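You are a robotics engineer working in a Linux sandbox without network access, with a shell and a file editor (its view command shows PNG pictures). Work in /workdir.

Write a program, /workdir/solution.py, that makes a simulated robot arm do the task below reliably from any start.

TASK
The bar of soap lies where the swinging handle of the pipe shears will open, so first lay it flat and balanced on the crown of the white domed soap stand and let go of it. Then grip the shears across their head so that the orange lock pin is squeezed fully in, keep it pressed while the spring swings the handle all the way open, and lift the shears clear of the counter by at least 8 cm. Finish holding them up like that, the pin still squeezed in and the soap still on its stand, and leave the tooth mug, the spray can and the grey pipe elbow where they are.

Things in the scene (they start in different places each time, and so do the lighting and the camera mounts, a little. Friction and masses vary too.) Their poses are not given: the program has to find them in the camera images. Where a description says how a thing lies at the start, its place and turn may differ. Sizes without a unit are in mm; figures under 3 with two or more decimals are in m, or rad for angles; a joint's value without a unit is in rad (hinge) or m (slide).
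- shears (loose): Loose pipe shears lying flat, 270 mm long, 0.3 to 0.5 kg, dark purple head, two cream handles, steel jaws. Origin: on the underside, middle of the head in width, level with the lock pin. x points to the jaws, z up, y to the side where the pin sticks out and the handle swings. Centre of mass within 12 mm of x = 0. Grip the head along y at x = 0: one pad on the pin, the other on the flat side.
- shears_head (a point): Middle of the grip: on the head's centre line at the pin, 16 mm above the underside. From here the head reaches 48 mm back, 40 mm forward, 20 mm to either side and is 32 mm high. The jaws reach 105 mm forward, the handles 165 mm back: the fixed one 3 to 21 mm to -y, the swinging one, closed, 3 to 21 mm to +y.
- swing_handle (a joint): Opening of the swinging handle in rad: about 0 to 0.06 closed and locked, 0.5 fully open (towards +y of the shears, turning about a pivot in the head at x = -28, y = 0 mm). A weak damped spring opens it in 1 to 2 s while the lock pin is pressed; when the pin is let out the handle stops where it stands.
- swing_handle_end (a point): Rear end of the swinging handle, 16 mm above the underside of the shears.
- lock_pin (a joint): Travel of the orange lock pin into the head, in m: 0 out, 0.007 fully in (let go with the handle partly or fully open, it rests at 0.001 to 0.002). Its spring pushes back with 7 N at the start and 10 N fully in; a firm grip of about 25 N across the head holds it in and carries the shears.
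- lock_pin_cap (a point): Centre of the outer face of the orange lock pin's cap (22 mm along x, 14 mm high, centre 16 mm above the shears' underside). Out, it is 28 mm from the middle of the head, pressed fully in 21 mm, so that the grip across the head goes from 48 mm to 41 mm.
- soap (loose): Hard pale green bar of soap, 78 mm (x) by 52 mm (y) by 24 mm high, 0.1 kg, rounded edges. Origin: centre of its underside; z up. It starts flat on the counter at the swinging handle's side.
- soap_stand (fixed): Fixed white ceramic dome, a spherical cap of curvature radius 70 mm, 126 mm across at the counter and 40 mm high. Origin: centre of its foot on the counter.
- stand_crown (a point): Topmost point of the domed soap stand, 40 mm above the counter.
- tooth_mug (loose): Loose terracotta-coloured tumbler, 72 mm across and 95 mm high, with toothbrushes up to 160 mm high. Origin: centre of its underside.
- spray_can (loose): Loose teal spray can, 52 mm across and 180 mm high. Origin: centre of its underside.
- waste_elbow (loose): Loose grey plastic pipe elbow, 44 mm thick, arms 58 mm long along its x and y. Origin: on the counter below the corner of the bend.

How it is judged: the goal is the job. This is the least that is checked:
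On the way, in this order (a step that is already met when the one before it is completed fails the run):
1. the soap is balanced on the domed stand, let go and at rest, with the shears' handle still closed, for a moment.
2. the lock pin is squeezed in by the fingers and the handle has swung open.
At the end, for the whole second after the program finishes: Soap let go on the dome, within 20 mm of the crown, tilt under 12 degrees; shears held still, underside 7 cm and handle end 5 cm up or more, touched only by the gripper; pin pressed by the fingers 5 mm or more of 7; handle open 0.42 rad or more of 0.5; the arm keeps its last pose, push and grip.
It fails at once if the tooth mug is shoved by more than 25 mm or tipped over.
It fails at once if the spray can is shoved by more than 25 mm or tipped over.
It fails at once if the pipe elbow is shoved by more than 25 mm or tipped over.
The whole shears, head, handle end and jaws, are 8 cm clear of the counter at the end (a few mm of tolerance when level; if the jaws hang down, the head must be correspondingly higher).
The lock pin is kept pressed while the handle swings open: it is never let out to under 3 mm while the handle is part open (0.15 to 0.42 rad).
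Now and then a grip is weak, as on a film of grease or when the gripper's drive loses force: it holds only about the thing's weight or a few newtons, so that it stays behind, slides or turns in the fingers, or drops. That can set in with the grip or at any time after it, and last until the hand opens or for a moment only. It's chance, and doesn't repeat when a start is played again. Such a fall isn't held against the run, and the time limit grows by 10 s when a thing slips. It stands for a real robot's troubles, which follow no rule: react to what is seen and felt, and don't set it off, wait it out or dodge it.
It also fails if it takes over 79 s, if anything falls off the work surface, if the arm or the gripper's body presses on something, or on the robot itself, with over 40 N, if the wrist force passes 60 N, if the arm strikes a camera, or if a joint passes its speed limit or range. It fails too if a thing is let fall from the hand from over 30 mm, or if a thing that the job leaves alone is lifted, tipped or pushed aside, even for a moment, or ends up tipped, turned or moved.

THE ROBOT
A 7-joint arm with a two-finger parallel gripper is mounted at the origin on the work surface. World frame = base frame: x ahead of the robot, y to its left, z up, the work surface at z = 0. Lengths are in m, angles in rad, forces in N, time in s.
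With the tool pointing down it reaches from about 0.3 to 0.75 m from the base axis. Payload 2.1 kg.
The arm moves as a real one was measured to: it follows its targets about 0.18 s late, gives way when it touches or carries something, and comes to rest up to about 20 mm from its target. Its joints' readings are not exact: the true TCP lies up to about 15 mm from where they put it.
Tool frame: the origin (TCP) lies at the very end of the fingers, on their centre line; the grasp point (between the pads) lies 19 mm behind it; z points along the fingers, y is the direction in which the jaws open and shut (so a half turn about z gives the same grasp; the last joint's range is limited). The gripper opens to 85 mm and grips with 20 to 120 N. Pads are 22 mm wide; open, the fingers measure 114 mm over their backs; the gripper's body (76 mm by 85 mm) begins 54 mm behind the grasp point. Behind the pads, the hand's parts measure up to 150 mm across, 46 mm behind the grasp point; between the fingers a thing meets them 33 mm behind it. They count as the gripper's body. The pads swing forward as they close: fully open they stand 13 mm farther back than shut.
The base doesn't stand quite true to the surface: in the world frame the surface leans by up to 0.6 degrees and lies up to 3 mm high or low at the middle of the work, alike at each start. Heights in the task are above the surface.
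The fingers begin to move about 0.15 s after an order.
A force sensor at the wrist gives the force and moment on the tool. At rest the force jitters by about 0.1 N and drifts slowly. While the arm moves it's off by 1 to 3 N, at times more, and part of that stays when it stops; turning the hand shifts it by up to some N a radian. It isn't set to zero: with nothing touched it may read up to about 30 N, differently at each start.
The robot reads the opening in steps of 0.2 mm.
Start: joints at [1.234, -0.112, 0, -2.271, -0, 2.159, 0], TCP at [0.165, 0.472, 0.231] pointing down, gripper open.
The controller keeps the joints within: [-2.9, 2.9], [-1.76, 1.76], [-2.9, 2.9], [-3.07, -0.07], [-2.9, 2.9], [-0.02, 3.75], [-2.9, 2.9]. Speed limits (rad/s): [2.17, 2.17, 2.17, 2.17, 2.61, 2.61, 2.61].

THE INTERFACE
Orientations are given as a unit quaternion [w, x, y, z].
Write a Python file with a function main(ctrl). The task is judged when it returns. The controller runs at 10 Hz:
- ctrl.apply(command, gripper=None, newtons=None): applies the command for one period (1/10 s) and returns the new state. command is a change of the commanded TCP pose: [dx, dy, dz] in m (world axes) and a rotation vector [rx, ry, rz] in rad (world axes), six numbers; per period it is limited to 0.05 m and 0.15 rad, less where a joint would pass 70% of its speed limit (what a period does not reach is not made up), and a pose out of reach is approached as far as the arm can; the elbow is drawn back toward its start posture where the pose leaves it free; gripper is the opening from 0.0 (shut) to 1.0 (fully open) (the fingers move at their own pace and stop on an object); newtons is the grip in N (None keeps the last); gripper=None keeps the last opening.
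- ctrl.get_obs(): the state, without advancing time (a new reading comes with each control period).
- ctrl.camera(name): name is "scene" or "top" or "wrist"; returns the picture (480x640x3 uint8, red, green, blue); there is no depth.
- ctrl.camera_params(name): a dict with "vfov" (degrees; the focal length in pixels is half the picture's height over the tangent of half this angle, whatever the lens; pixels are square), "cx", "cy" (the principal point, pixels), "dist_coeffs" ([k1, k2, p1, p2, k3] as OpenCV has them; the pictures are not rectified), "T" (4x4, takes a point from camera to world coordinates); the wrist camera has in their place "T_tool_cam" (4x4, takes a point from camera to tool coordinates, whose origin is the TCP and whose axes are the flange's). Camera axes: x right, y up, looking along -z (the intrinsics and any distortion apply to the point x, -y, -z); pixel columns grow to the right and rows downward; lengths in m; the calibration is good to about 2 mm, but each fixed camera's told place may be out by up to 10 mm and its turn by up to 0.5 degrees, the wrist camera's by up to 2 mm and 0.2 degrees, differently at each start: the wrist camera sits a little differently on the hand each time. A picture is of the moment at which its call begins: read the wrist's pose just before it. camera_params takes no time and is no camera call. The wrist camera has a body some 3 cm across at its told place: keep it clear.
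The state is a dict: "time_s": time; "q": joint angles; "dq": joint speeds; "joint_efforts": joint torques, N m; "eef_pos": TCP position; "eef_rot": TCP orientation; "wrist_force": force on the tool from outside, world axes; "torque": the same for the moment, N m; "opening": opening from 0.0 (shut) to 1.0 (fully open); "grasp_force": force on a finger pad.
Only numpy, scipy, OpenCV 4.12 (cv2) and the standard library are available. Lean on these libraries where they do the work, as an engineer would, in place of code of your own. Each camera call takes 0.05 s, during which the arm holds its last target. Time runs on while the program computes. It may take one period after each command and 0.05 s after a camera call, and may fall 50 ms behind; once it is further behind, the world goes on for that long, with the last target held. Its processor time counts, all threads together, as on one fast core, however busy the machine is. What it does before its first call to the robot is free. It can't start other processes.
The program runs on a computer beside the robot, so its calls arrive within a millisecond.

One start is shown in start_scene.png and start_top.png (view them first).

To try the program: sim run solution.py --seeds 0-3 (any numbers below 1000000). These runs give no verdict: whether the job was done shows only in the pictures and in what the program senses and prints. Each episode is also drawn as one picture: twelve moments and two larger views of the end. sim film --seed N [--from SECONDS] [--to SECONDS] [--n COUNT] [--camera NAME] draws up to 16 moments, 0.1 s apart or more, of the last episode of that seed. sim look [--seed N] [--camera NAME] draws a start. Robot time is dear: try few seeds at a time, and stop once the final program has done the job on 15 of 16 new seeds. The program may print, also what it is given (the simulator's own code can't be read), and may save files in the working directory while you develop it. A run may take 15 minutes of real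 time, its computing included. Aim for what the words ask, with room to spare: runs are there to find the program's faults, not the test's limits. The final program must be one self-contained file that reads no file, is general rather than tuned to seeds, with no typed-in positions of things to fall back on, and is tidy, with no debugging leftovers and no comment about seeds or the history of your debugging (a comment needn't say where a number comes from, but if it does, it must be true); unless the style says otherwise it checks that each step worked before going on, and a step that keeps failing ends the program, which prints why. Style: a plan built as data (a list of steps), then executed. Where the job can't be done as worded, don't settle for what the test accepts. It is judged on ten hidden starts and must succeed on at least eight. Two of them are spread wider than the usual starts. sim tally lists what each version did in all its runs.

View /workdir/start_scene.png

View /workdir/start_top.png

```bash
cd /workdir; ls -la; sim --help; sim run --help; sim look --help; sim film --help; nproc; python3 -c "import cv2,scipy,numpy;print(cv2.__version__,scipy.__version__,numpy.__version__)"
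```

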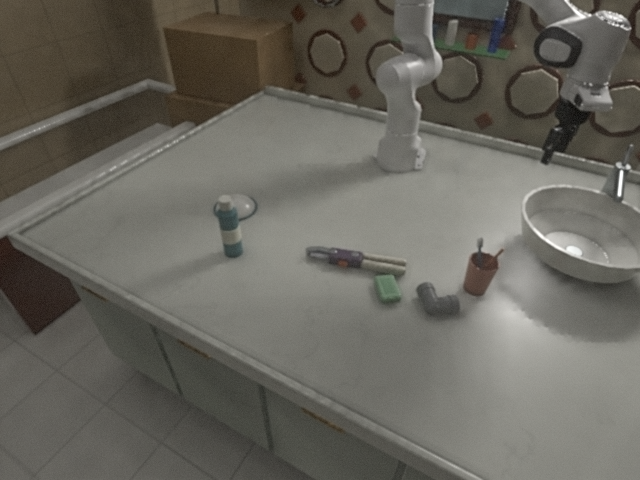

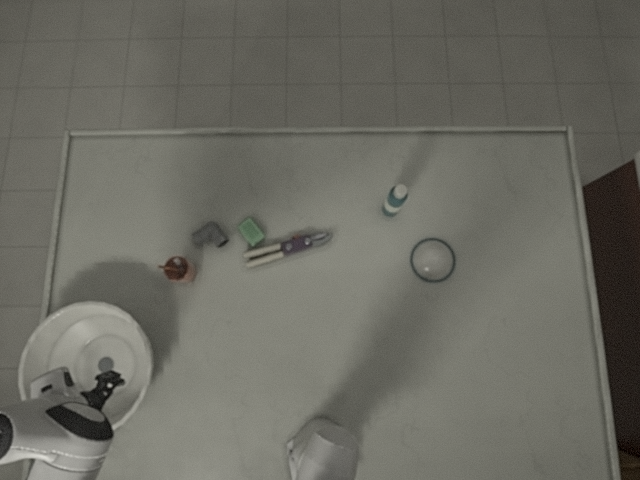

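```text
total 772
drwxr-xr-x  3 agent agent   4096 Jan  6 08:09 .
drwxr-xr-x 23 root  root    4096 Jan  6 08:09 ..
drwxr-xr-x  2 agent agent   4096 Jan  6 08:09 pics
-rw-r--r--  1 agent agent 396386 Jan  1  1970 start_scene.png
-rw-r--r--  1 agent agent 380747 Jan  1  1970 start_top.png
usage: sim [-h] {run,look,film,tally} ...

positional arguments:
  {run,look,film,tally}

options:
  -h, --help            show this help message and exit
usage: sim run [-h] [--seeds SEEDS] [--film] program

positional arguments:
  program

options:
  -h, --help     show this help message and exit
  --seeds SEEDS
  --film
usage: sim look [-h] [--seed SEED] [--camera CAMERA]

options:
  -h, --help       show this help message and exit
  --seed SEED
  --camera CAMERA
usage: sim film [-h] [--seed SEED] [--from START] [--to STOP] [--n N]
                [--camera CAMERA]

options:
  -h, --help       show this help message and exit
  --seed SEED
  --from START
  --to STOP
  --n N
  --camera CAMERA
4
4.12.0 1.16.1 2.3.5
```

```bash
cd /workdir; for s in 0 1 2 3 4 5 6 7 8 9 10 11; do sim look --seed $s --camera top; done; sim look --seed 0 --camera wrist; ls pics; sim tally
```

```text
picture: /workdir/pics/look_1.png
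picture: /workdir/pics/look_2.png
picture: /workdir/pics/look_3.png
picture: /workdir/pics/look_4.png
picture: /workdir/pics/look_5.png
picture: /workdir/pics/look_6.png
picture: /workdir/pics/look_7.png
picture: /workdir/pics/look_8.png
picture: /workdir/pics/look_9.png
picture: /workdir/pics/look_10.png
picture: /workdir/pics/look_11.png
picture: /workdir/pics/look_12.png
picture: /workdir/pics/look_13.png
look_1.png
look_10.png
look_11.png
look_12.png
look_13.png
look_2.png
look_3.png
look_4.png
look_5.png
look_6.png
look_7.png
look_8.png
look_9.png
no runs yet
```

```bash
cd /workdir; python3 -c "
import cv2,numpy as np
im=[cv2.imread(f'pics/look_{i}.png') for i in range(1,13)]
print(im[0].shape)
cv2.imwrite('m.png',np.vstack([np.hstack(im[i:i+3]) for i in range(0,12,3)]))"
```

View /workdir/m.png

View /workdir/pics/look_13.png

```text
(480, 640, 3)
```

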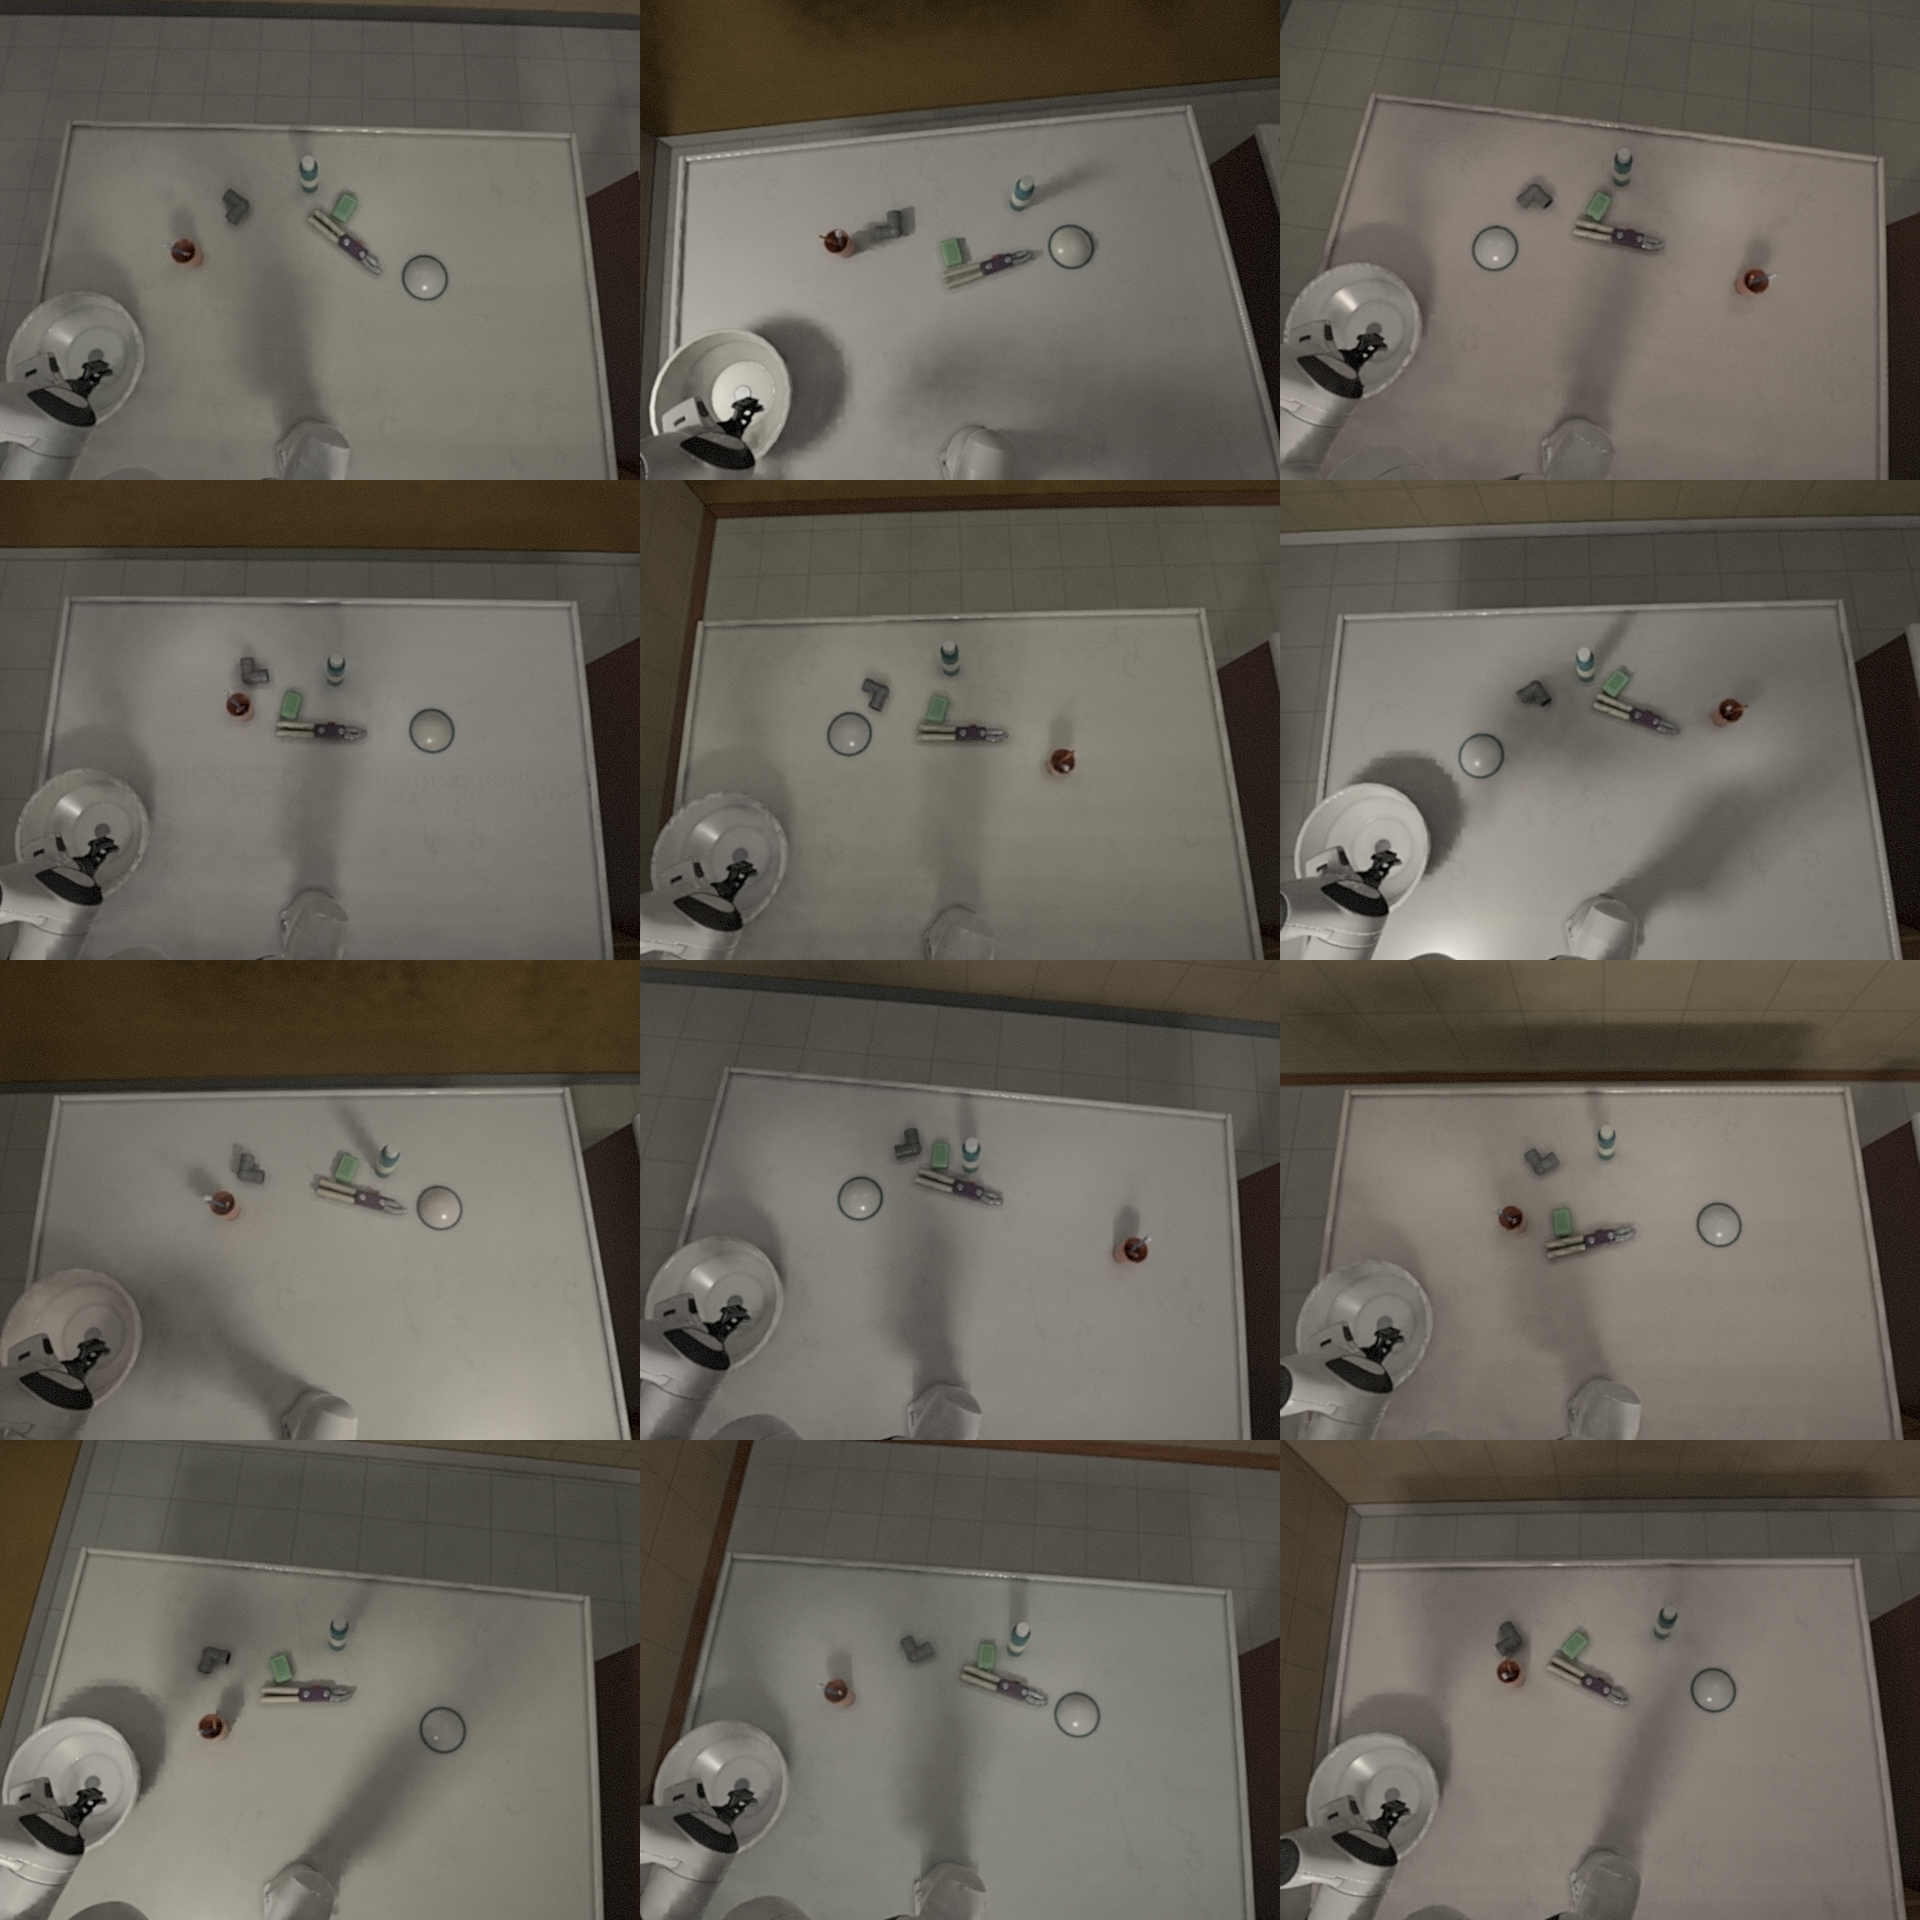

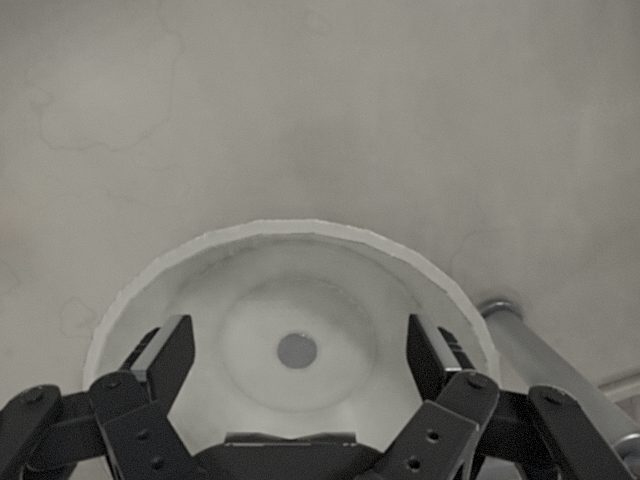

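```bash
cd /workdir; mkdir -p d; cat > probe.py <<'E'
import numpy as np, cv2, pickle
def main(ctrl):
    np.set_printoptions(precision=4,suppress=True)
    D={}
    for n in ("scene","top","wrist"):
        p=ctrl.camera_params(n); print(n,p); D[n]=(p,ctrl.camera(n))
    print(ctrl.get_obs())
    pickle.dump(D,open('/workdir/d/probe.pkl','wb'))
E
sim run probe.py --seeds 7; ls d pics
```

```text
seed 7: ran (1.45 s)
  peaks (forces smoothed over 0.04 s; joint_speed as a share of its limit): {'wrist_N': 0.04, 'joint_speed': 0.0}
  printed:
    scene {'vfov': 61.110434536868176, 'cx': 324.09669720688925, 'cy': 232.7171405868156, 'dist_coeffs': array([-0.0151,  0.    ,  0.    ,  0.    ,  0.    ]), 'T': array([[-0.4808, -0.5881,  0.6504,  1.2527],
           [ 0.8765, -0.303 ,  0.374 ,  0.3789],
           [-0.0228,  0.7499,  0.6612,  0.7572],
           [ 0.    ,  0.    ,  0.    ,  1.    ]])}
    top {'vfov': 61.40736929243741, 'cx': 323.4225053745372, 'cy': 242.41195406598558, 'dist_coeffs': array([-0.0213,  0.    ,  0.    ,  0.    ,  0.    ]), 'T': array([[ 0.104 ,  0.9637, -0.2458,  0.2776],
           [-0.9945,  0.1038, -0.0137, -0.0172],
           [ 0.0123,  0.2459,  0.9692,  1.1733],
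           [ 0.    ,  0.    ,  0.    ,  1.    ]])}
    wrist {'vfov': 66.16419048780028, 'cx': 315.1815284582994, 'cy': 242.31862540707203, 'dist_coeffs': array([-0.0329,  0.    ,  0.    ,  0.    ,  0.    ]), 'T_tool_cam': array([[-0.0002, -0.9517, -0.307 , -0.0781],
           [-1.    ,  0.    ,  0.0006, -0.0064],
           [-0.0005,  0.307 , -0.9517, -0.1415],
           [ 0.    ,  0.    ,  0.    ,  1.    ]])}
    {'time_s': 0.15, 'q': array([ 1.234 , -0.1072, -0.    , -2.2709,  0.    ,  2.1592,  0.    ]), 'dq': array([ 0.0003,  0.0003, -0.0007, -0.0004, -0.0001,  0.0002, -0.0002]), 'joint_efforts': array([  0.139 , -27.0139,   0.0564,  22.782 ,   0.5897,   2.5818,
            -0.0318]), 'eef_pos': array([0.1651, 0.4715, 0.2291]), 'eef_rot': array([ 0.0013,  0.8156,  0.5786, -0.0018]), 'wrist_force': array([ 2.109 , -7.2717,  0.5732]), 'torque': array([-0.1504, -0.0603,  0.0123]), 'grasp_force': 0.0, 'opening': 0.9988992974238876}
1 run
d:
probe.pkl

pics:
look_1.png
look_10.png
look_11.png
look_12.png
look_13.png
look_2.png
look_3.png
look_4.png
look_5.png
look_6.png
look_7.png
look_8.png
look_9.png
```

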